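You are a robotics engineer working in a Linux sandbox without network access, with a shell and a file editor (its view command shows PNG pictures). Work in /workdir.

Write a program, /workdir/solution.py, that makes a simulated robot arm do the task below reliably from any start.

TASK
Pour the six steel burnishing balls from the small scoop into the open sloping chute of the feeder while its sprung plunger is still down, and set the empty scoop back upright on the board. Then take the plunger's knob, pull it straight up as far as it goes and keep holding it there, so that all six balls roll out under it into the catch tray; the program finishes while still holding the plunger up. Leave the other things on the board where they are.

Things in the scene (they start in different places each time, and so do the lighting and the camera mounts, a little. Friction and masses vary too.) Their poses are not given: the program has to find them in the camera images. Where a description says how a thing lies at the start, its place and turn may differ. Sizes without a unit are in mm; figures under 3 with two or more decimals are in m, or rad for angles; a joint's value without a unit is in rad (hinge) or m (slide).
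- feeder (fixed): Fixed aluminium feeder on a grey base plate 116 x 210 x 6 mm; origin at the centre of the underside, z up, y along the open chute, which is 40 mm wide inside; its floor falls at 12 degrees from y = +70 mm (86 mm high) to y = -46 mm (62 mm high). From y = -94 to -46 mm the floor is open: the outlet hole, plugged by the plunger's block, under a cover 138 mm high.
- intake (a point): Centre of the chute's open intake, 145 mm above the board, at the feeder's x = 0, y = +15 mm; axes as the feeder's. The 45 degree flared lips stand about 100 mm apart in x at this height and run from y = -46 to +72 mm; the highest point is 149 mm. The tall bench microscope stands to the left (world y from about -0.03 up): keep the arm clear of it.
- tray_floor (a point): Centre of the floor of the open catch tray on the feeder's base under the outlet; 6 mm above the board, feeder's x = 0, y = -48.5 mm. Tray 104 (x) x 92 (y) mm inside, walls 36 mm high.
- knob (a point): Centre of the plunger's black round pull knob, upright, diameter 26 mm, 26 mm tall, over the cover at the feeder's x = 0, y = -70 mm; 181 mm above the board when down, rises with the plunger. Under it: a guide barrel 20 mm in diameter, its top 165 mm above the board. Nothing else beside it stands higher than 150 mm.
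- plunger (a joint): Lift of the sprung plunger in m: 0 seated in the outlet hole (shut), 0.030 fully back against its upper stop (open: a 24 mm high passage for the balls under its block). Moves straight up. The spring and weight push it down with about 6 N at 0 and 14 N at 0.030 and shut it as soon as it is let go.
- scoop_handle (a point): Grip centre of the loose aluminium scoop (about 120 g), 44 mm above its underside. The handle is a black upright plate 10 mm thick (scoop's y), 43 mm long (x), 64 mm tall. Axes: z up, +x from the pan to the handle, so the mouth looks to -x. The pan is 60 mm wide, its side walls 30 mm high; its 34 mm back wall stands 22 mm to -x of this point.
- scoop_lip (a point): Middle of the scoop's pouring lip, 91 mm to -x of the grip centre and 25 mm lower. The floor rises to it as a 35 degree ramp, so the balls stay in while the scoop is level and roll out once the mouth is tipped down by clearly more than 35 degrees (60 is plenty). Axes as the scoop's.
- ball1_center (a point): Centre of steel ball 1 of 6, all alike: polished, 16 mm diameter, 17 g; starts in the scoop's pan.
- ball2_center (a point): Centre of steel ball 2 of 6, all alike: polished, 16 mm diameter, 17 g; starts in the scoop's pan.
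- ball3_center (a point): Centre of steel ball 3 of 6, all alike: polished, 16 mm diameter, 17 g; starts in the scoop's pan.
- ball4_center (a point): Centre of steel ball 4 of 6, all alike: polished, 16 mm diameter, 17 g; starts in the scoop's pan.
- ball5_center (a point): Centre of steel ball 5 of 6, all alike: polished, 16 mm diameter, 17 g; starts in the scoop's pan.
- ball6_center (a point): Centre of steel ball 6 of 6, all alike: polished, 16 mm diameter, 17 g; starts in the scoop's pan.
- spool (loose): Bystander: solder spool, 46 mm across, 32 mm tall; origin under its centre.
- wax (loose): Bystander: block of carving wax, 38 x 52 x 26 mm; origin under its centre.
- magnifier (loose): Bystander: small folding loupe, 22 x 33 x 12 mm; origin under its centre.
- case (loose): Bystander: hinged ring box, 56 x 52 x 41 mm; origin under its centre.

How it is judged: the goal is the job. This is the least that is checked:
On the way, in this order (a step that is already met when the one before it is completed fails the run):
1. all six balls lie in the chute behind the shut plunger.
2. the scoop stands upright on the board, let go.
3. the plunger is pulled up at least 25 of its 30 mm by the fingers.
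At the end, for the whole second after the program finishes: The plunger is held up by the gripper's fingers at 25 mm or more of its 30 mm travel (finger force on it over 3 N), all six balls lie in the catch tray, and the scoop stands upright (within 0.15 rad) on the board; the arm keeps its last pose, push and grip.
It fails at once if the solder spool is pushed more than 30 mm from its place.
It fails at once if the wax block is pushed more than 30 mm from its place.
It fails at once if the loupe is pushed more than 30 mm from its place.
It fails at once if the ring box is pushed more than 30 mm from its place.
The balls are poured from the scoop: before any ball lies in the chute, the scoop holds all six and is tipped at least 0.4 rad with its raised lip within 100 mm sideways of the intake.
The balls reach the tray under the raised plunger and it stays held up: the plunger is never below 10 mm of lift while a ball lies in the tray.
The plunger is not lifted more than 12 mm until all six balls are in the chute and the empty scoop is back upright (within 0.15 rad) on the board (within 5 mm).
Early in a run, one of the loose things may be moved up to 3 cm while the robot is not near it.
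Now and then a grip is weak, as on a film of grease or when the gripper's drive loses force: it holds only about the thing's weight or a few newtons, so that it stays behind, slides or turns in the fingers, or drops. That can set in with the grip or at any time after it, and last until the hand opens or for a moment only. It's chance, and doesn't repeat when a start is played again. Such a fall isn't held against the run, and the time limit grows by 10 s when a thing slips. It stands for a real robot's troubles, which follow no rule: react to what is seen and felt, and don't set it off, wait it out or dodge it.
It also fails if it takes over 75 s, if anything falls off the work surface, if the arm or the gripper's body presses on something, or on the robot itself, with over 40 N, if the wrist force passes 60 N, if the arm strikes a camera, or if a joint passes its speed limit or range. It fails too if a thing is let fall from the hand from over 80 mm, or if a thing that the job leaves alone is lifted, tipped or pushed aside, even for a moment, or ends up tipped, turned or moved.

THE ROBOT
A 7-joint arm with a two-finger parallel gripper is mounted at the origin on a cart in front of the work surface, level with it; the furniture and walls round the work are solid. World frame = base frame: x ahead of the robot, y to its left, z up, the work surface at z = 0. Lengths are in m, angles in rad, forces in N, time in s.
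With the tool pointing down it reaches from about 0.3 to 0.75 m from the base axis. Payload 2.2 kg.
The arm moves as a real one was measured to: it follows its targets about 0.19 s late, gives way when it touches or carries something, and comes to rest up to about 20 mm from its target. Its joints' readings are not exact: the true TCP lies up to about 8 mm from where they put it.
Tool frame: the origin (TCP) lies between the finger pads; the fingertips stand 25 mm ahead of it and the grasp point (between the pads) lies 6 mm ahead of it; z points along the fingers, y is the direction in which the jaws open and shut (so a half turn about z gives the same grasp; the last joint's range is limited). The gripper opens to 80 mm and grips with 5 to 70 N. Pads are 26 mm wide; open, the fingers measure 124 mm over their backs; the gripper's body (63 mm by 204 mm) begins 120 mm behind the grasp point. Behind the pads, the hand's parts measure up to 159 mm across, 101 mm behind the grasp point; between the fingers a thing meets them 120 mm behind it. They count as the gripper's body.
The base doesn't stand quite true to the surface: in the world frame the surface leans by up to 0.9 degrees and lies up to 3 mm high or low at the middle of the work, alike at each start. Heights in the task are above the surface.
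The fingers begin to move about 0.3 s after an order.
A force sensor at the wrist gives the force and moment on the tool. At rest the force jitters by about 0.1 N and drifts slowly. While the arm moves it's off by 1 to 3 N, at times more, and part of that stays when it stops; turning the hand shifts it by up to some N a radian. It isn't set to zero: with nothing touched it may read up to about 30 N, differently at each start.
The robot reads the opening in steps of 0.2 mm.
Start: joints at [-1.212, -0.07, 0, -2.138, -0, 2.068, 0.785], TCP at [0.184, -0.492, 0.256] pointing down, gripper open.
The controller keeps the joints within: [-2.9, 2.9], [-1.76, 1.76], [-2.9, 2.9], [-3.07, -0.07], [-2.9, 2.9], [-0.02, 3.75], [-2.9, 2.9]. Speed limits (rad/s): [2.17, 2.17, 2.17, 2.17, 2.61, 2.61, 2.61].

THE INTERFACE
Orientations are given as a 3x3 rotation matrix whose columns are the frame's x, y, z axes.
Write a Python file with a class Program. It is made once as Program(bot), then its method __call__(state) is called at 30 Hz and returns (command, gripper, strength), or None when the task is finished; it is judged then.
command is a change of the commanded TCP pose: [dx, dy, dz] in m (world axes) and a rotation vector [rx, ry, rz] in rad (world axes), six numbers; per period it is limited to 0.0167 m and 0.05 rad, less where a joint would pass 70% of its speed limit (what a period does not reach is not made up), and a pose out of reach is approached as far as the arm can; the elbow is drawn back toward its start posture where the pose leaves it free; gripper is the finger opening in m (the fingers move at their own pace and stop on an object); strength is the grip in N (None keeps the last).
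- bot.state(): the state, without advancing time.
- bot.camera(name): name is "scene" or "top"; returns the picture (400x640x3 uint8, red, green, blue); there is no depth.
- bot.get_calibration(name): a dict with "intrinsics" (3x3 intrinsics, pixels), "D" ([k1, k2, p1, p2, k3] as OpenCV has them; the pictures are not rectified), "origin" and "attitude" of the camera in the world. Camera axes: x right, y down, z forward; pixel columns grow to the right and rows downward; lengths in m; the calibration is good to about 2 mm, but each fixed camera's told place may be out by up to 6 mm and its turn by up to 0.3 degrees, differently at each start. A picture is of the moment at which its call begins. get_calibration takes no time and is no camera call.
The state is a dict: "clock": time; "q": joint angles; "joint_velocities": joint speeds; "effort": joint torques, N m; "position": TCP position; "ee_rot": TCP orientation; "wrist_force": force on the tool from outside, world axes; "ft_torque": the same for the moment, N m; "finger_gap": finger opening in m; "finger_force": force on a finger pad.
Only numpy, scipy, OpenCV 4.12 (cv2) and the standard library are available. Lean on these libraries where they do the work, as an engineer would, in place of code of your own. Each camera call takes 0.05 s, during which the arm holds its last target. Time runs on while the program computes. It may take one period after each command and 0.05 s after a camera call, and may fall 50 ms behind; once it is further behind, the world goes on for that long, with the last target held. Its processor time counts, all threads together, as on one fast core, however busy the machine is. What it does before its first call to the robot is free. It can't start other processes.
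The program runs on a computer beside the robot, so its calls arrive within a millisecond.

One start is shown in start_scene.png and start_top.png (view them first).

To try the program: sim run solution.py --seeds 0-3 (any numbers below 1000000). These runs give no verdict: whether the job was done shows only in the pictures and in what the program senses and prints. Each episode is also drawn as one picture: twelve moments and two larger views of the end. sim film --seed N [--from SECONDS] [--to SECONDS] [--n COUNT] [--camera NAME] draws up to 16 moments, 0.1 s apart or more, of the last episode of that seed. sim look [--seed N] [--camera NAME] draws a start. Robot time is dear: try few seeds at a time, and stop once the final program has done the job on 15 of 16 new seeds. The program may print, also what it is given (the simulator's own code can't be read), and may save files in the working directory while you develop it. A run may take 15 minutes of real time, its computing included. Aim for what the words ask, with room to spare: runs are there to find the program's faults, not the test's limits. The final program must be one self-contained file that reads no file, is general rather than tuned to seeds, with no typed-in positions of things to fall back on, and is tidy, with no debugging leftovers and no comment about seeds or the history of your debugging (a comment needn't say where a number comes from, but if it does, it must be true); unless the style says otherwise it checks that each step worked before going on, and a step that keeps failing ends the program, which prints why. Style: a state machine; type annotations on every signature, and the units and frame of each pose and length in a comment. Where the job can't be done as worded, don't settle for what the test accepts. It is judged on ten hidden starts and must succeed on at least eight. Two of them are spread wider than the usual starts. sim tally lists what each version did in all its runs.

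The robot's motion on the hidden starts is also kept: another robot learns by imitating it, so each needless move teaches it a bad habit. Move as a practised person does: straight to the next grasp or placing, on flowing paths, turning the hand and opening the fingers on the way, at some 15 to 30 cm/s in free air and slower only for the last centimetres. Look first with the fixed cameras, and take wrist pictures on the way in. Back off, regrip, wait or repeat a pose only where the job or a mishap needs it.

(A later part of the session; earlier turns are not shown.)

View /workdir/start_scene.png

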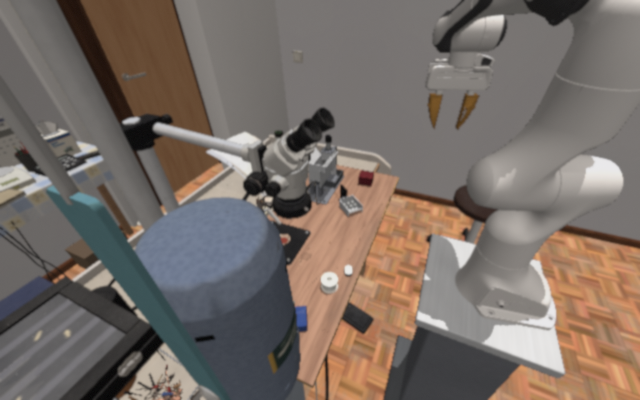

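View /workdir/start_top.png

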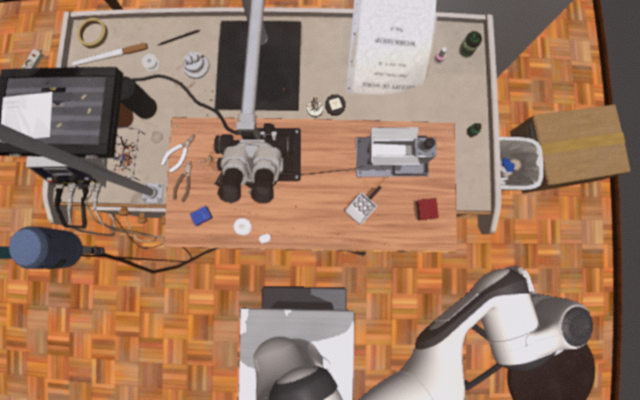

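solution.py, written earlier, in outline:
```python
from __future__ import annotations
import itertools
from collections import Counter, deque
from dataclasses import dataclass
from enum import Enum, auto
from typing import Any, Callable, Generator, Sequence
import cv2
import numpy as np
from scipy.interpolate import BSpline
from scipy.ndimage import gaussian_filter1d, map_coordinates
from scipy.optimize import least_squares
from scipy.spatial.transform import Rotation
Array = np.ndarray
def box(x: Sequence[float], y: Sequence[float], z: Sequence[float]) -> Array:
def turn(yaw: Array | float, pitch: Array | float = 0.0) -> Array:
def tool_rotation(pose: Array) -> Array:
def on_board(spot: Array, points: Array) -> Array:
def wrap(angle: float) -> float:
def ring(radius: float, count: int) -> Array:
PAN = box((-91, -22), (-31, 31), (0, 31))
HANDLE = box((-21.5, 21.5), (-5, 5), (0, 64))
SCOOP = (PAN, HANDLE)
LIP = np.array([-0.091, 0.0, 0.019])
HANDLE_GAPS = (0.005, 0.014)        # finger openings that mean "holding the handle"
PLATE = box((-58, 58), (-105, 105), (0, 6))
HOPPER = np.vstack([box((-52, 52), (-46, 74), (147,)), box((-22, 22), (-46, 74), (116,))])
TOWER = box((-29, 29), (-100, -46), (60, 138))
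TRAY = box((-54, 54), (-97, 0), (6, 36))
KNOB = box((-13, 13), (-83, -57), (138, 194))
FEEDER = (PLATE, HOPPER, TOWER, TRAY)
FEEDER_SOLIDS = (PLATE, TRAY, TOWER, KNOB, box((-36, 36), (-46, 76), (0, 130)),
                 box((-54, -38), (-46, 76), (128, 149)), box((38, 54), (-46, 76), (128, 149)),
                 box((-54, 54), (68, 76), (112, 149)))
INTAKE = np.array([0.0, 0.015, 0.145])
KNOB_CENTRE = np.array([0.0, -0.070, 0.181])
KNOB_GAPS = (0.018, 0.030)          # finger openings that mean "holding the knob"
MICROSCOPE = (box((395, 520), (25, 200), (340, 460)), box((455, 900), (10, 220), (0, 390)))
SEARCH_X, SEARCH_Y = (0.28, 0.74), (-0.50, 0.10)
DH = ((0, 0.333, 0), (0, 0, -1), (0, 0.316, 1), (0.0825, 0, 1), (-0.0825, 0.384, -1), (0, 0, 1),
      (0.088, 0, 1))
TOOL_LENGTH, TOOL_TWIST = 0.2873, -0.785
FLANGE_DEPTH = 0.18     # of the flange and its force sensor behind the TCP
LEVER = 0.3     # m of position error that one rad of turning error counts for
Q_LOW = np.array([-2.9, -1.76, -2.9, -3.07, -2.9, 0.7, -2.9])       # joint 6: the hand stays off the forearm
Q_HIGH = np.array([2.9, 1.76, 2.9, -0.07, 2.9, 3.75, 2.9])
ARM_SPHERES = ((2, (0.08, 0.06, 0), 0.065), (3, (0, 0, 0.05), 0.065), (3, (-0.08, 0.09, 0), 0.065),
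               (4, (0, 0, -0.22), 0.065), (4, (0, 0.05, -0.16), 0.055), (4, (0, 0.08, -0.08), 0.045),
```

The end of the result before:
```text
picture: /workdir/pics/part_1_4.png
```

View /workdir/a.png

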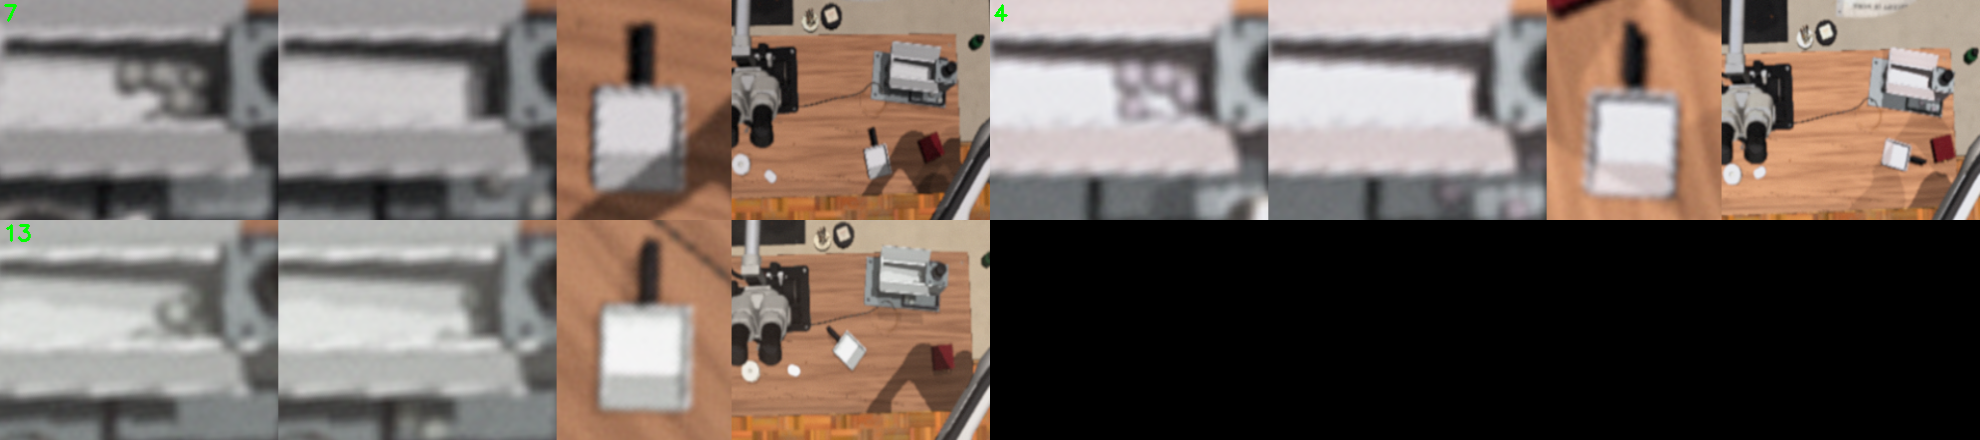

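```bash
cd /workdir; sim film --seed 13 --from 12.6 --to 23.5 --n 2 --camera top; sim film --seed 4 --from 14.2 --to 24.5 --n 2 --camera top;  python3 -c "
import cv2,numpy as np
a=cv2.imread('pics/part_2_13.png');b=cv2.imread('pics/part_3_4.png');print(a.shape)
f=lambda a,x:cv2.resize(a[140:230,x:x+130],None,fx=7,fy=7,interpolation=cv2.INTER_CUBIC)
cv2.imwrite('a.png',np.vstack([np.hstack([f(i,320),f(i,920)]) for i in(a,b)]))"
```

View /workdir/a.png

```text
picture: /workdir/pics/part_2_13.png
picture: /workdir/pics/part_3_4.png
(450, 1200, 3)
```

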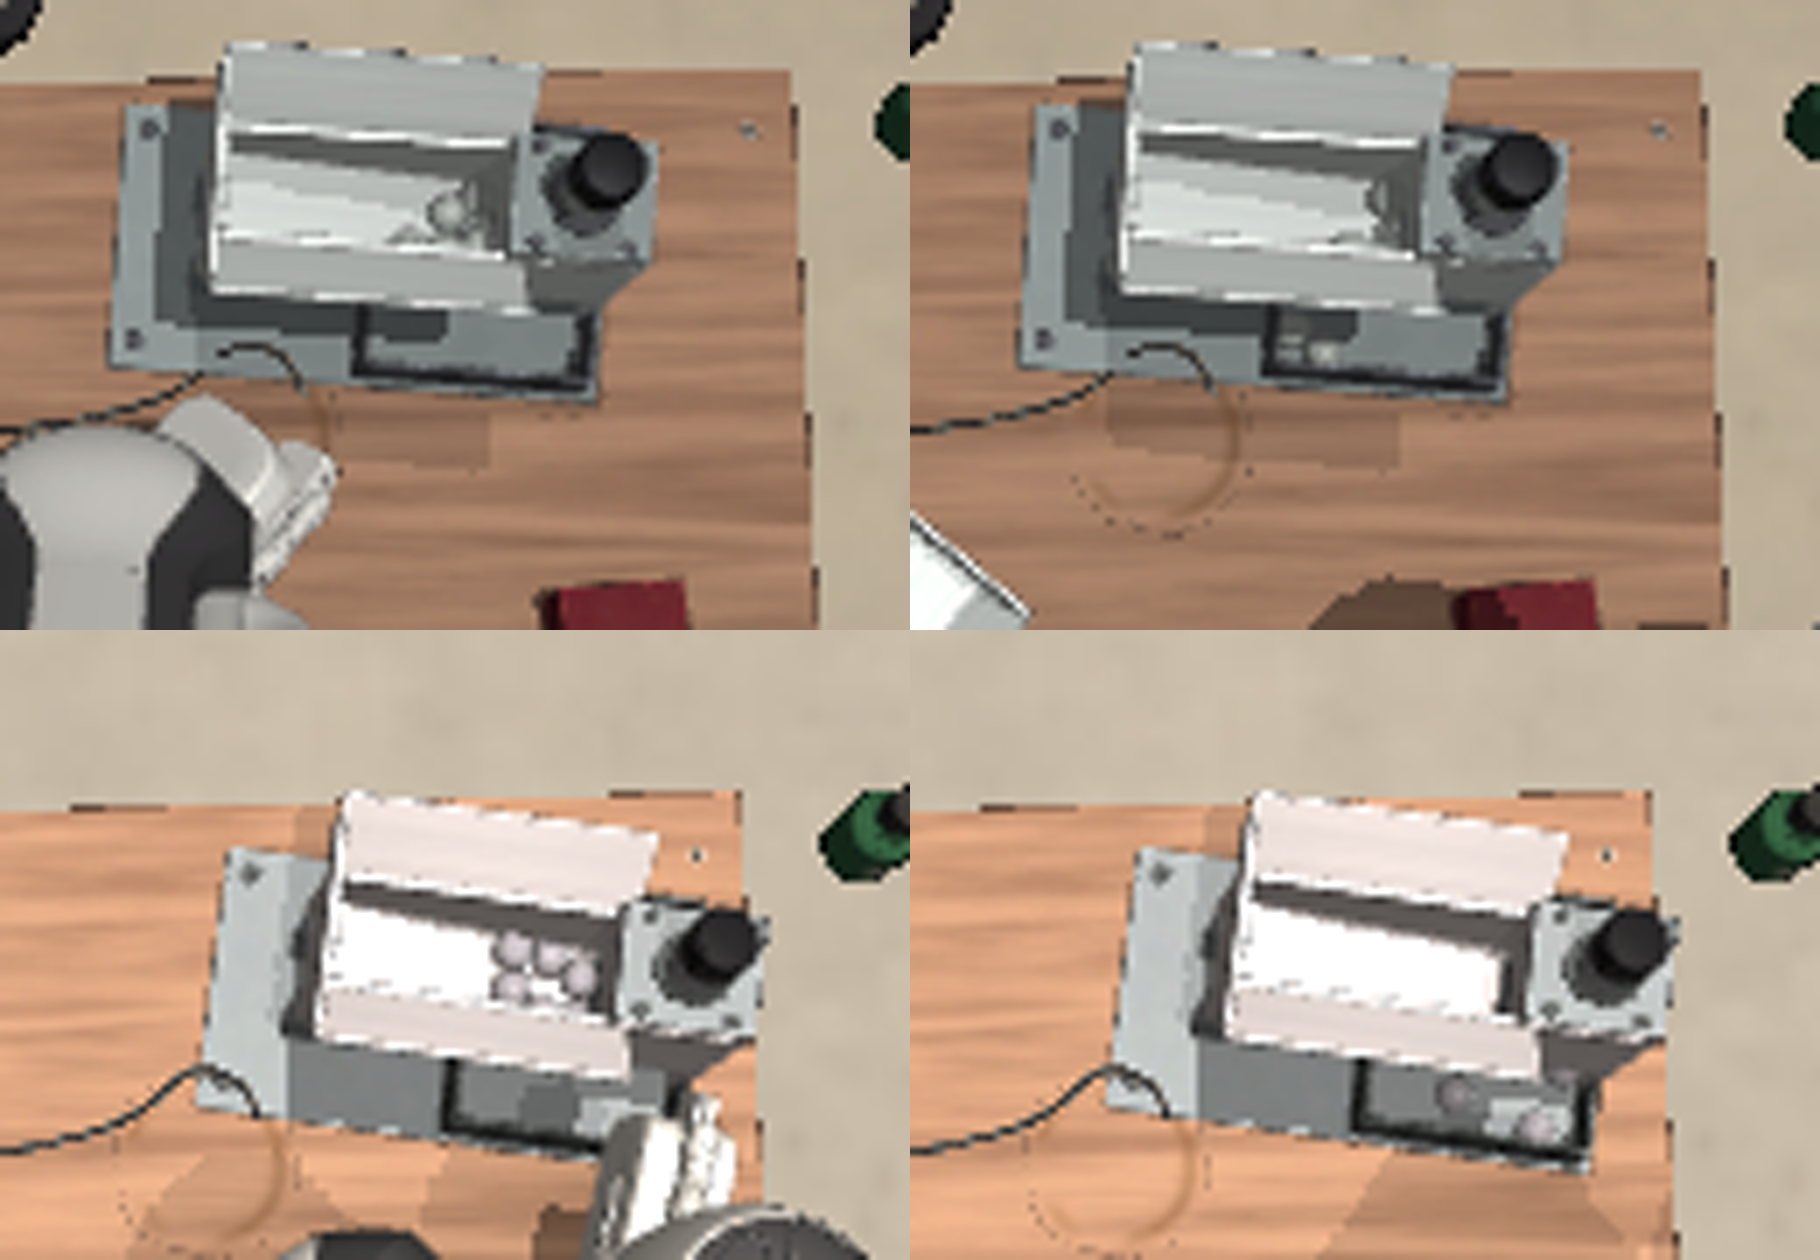

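```bash
cd /workdir; sim film --seed 13 --from 0 --to 8.9 --n 2 --camera top;sim film --seed 13 --from 10.6 --to 11.4 --n 2 --camera top; sim film --seed 13 --from 7.2 --to 9.9 --n 12 --camera top; python3 -c "
import cv2,numpy as np
a=cv2.imread('pics/part_4_13.png');b=cv2.imread('pics/part_5_13.png');print(a.shape)
f=lambda a,x:cv2.resize(a[140:230,x:x+130],None,fx=7,fy=7,interpolation=cv2.INTER_CUBIC)
cv2.imwrite('a.png',np.vstack([np.hstack([f(i,320),f(i,920)]) for i in(a,b)]))"
```

View /workdir/a.png

View /workdir/pics/part_6_13.png

```text
picture: /workdir/pics/part_4_13.png
picture: /workdir/pics/part_5_13.png
picture: /workdir/pics/part_6_13.png
(450, 1200, 3)
```

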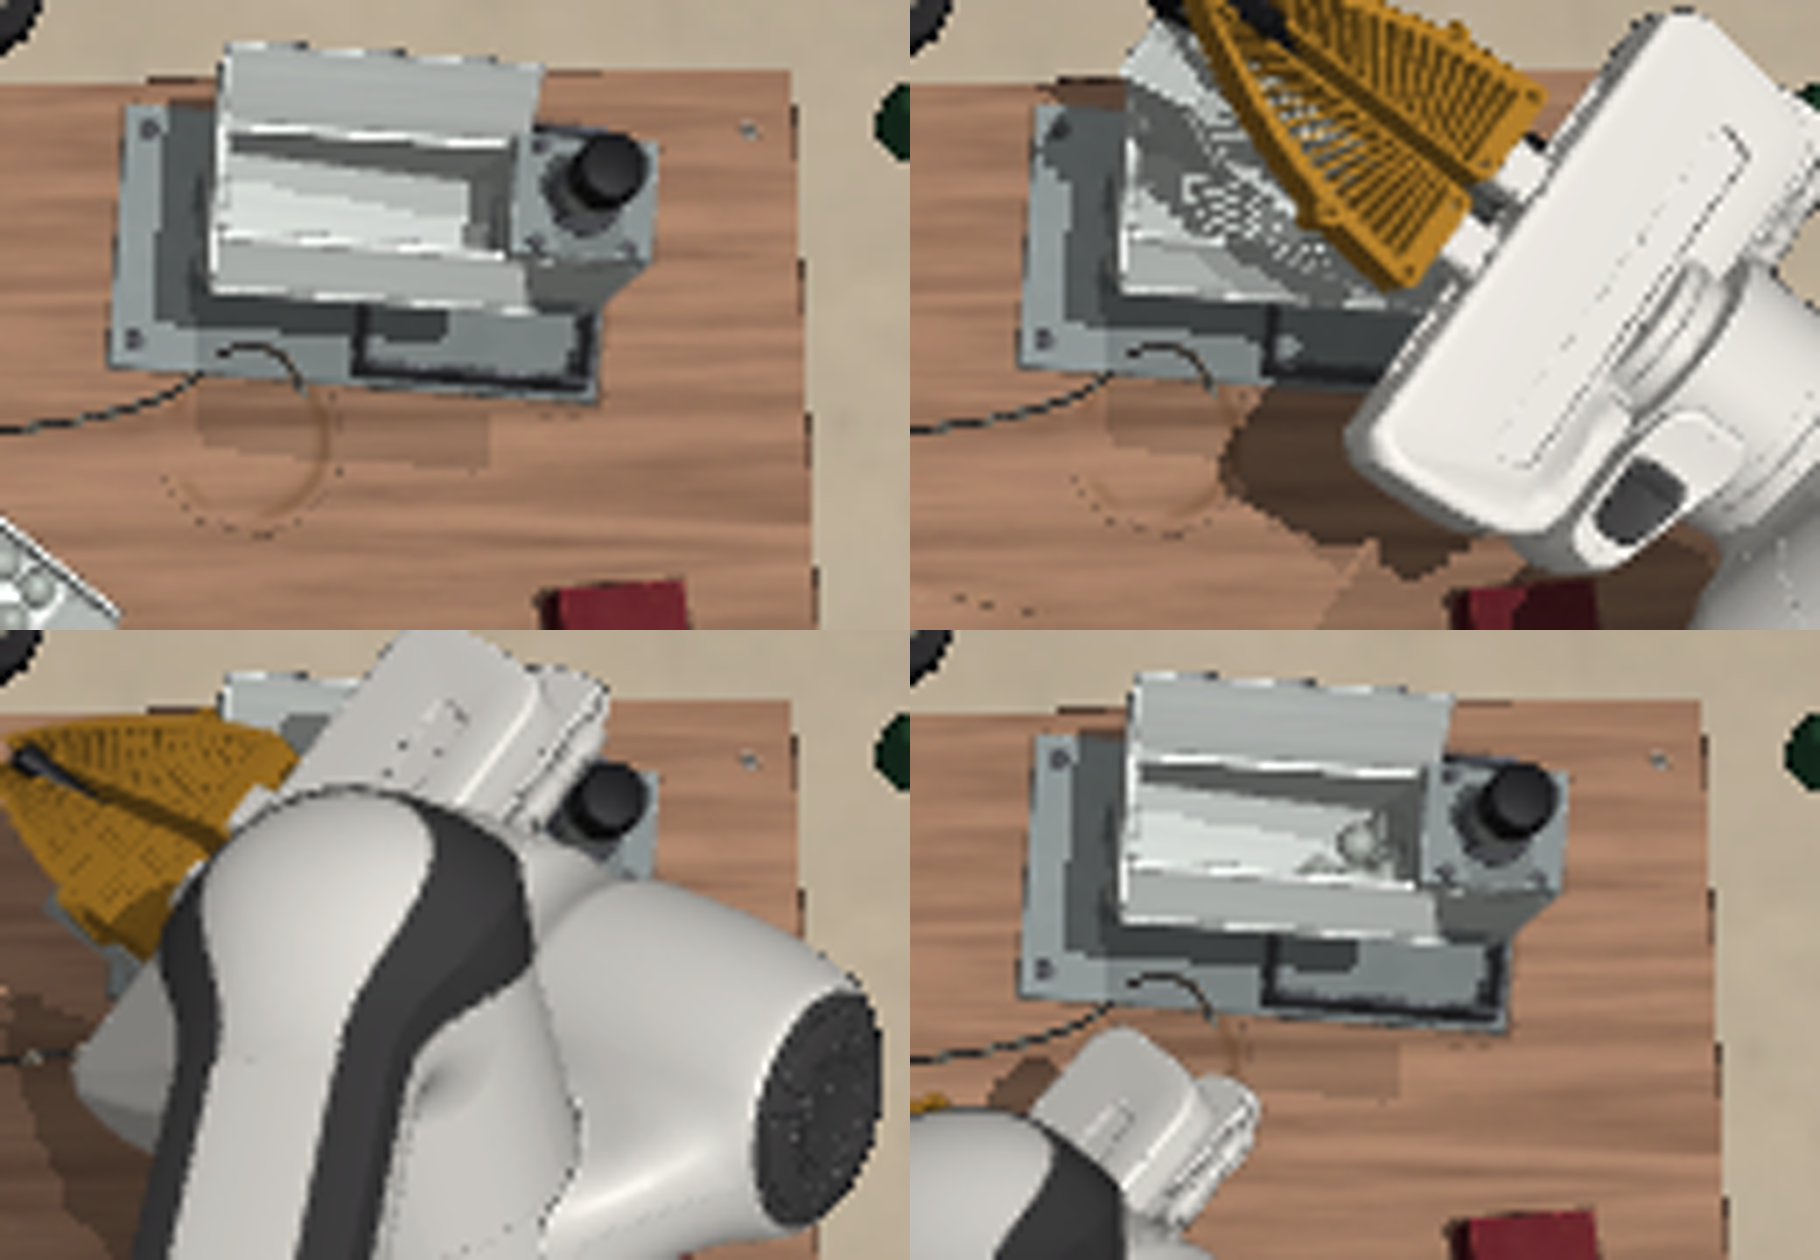

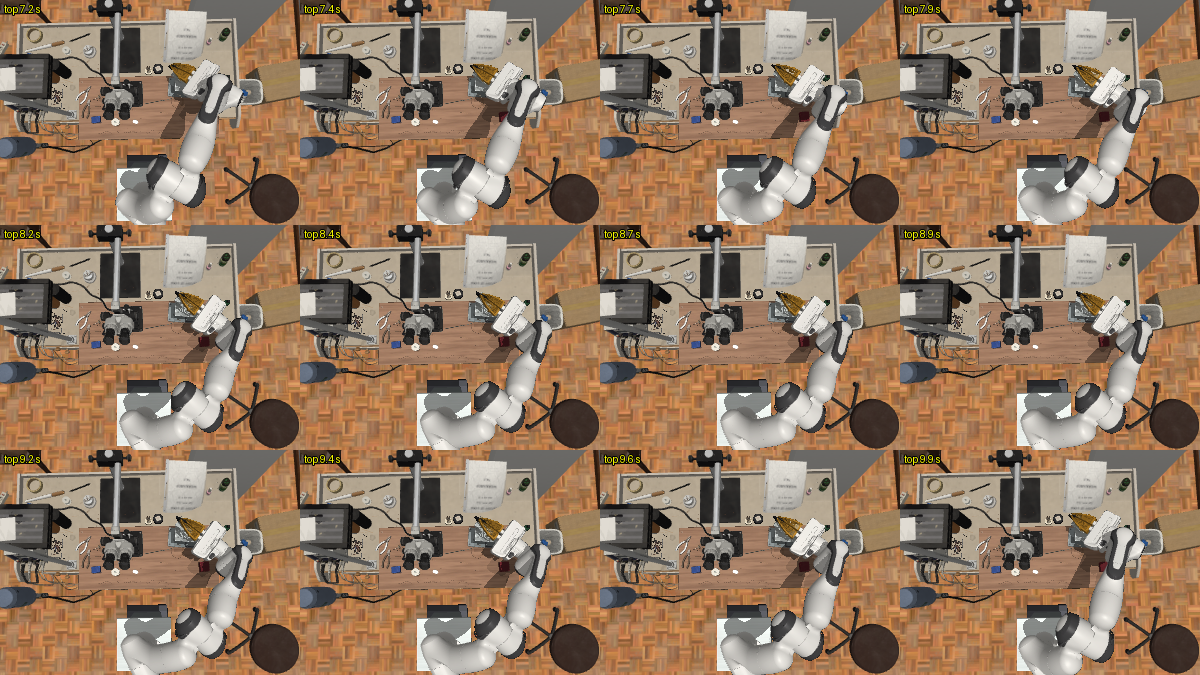

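```bash
cd /workdir; python3 - <<'E'
import subprocess,cv2,numpy as np
def fr(seed,t,cam):
    o=subprocess.run(f'sim film --seed {seed} --from {t} --to {t} --n 1 --camera {cam}',shell=True,capture_output=True,text=True).stdout.split()[-1]
    return cv2.imread(o)[:,:600]
T=[cv2.resize(fr(13,t,'top')[130:230,300:440],None,fx=4.5,fy=4.5,interpolation=cv2.INTER_CUBIC) for t in(7.3,7.5,7.7,7.9,8.1,8.3,13.5,22.2,23.4)]
cv2.imwrite('a.png',np.vstack([np.hstack(T[k:k+3]) for k in(0,3,6)]))
T=[cv2.resize(fr(13,t,'scene')[150:260,260:380],None,fx=5,fy=5,interpolation=cv2.INTER_CUBIC) for t in(0,7.3,7.6,7.9,8.2,8.5,12,19,23.4)]
cv2.imwrite('m.png',np.vstack([np.hstack(T[k:k+3]) for k in(0,3,6)]))
E
```

View /workdir/a.png

View /workdir/m.png

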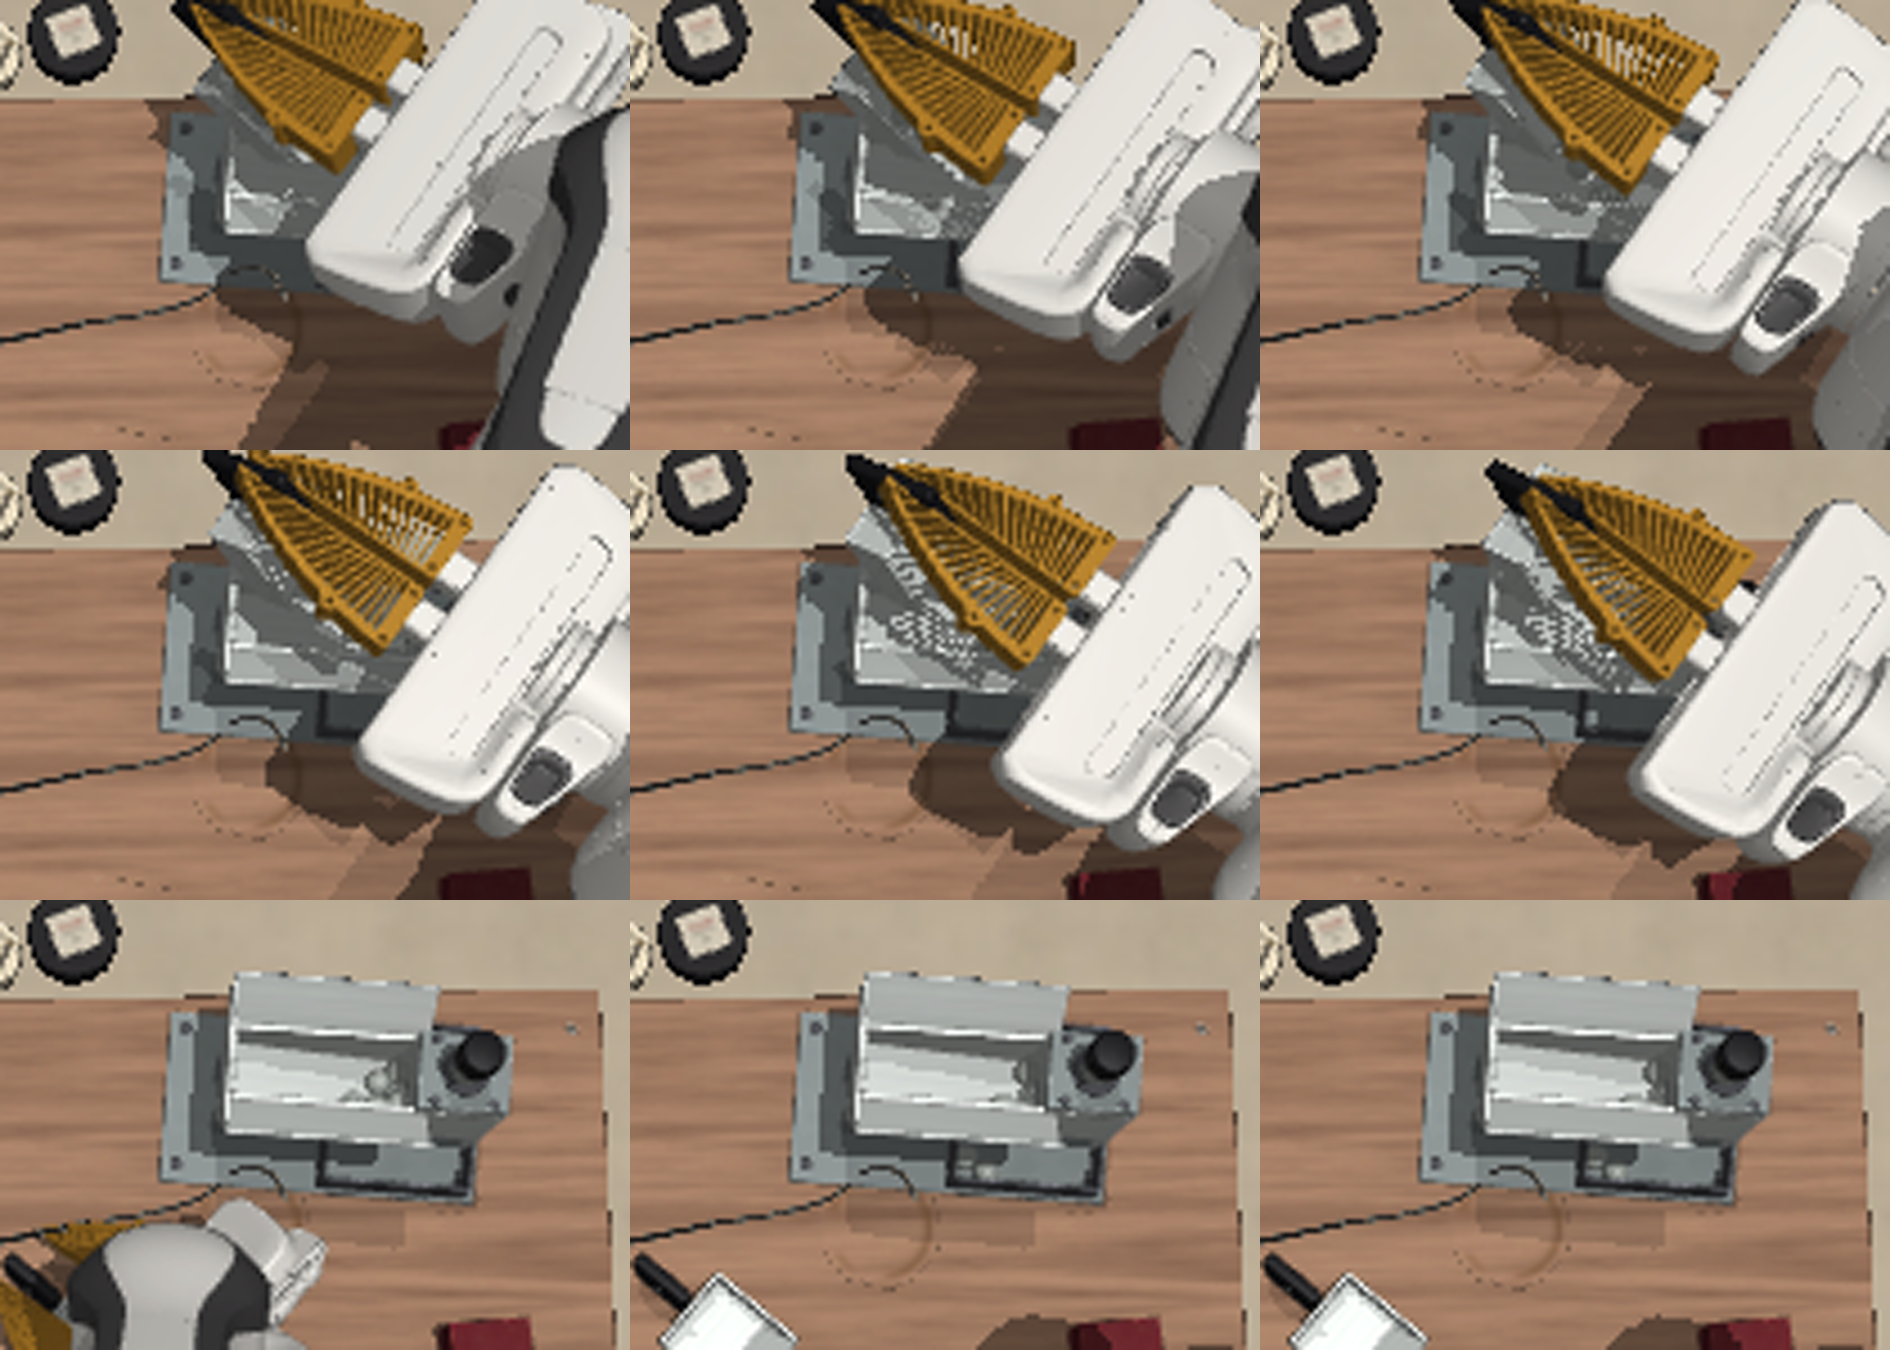

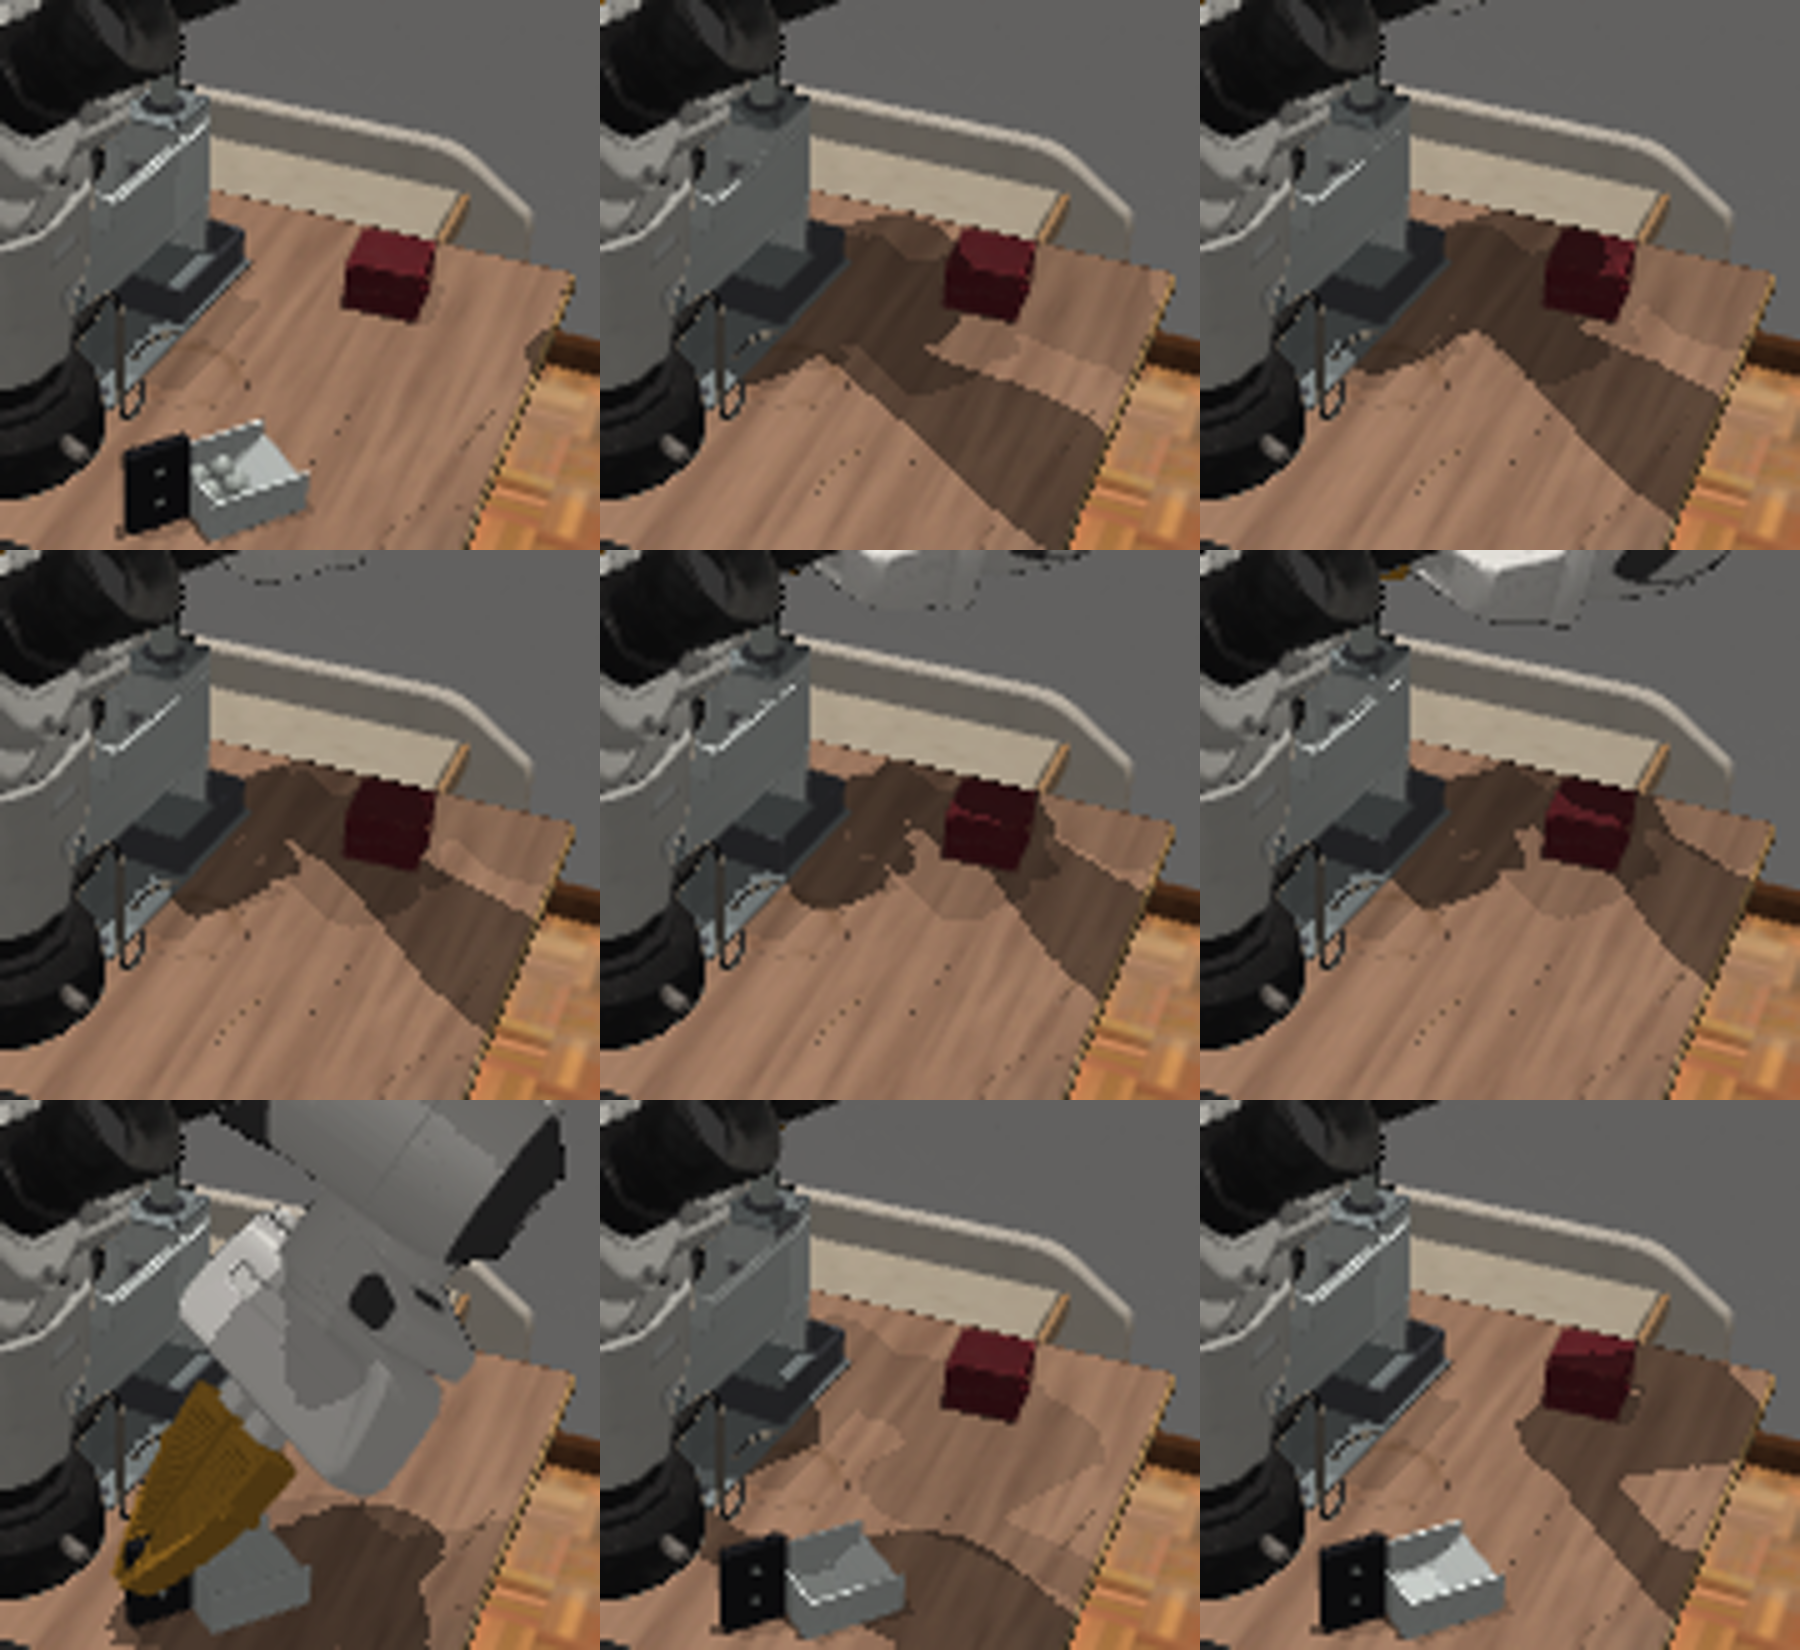

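```bash
cd /workdir; python3 - <<'E'
import subprocess,cv2,numpy as np,pickle
def fr(seed,t,cam):
    o=subprocess.run(f'sim film --seed {seed} --from {t} --to {t} --n 1 --camera {cam}',shell=True,capture_output=True,text=True).stdout.split()[-1]
    return cv2.imread(o)[:,:600]
T=[cv2.resize(fr(13,t,'top')[156:182,368:398],None,fx=20,fy=20,interpolation=cv2.INTER_NEAREST) for t in(0,13.5,23.4)]
from solution import *
d=pickle.load(open('runs/13.pkl','rb'));P=[x for x in d['pics'] if x[0]=='top'];R=[x for x in P if x[4]=='RELEASE'][0]
u=Picture(*R[1:4]).project(on_board(d['feeder'],np.array([0,-.03,.07]))).astype(int)
U=[cv2.resize(cv2.normalize(x[1][u[1]-13:u[1]+13,u[0]-15:u[0]+15,::-1].copy(),None,0,255,cv2.NORM_MINMAX),None,fx=20,fy=20,interpolation=cv2.INTER_CUBIC) for x in(P[0],R,P[-1])]
cv2.imwrite('a.png',np.vstack([np.hstack(T),np.hstack(U)]))
E
```

View /workdir/a.png

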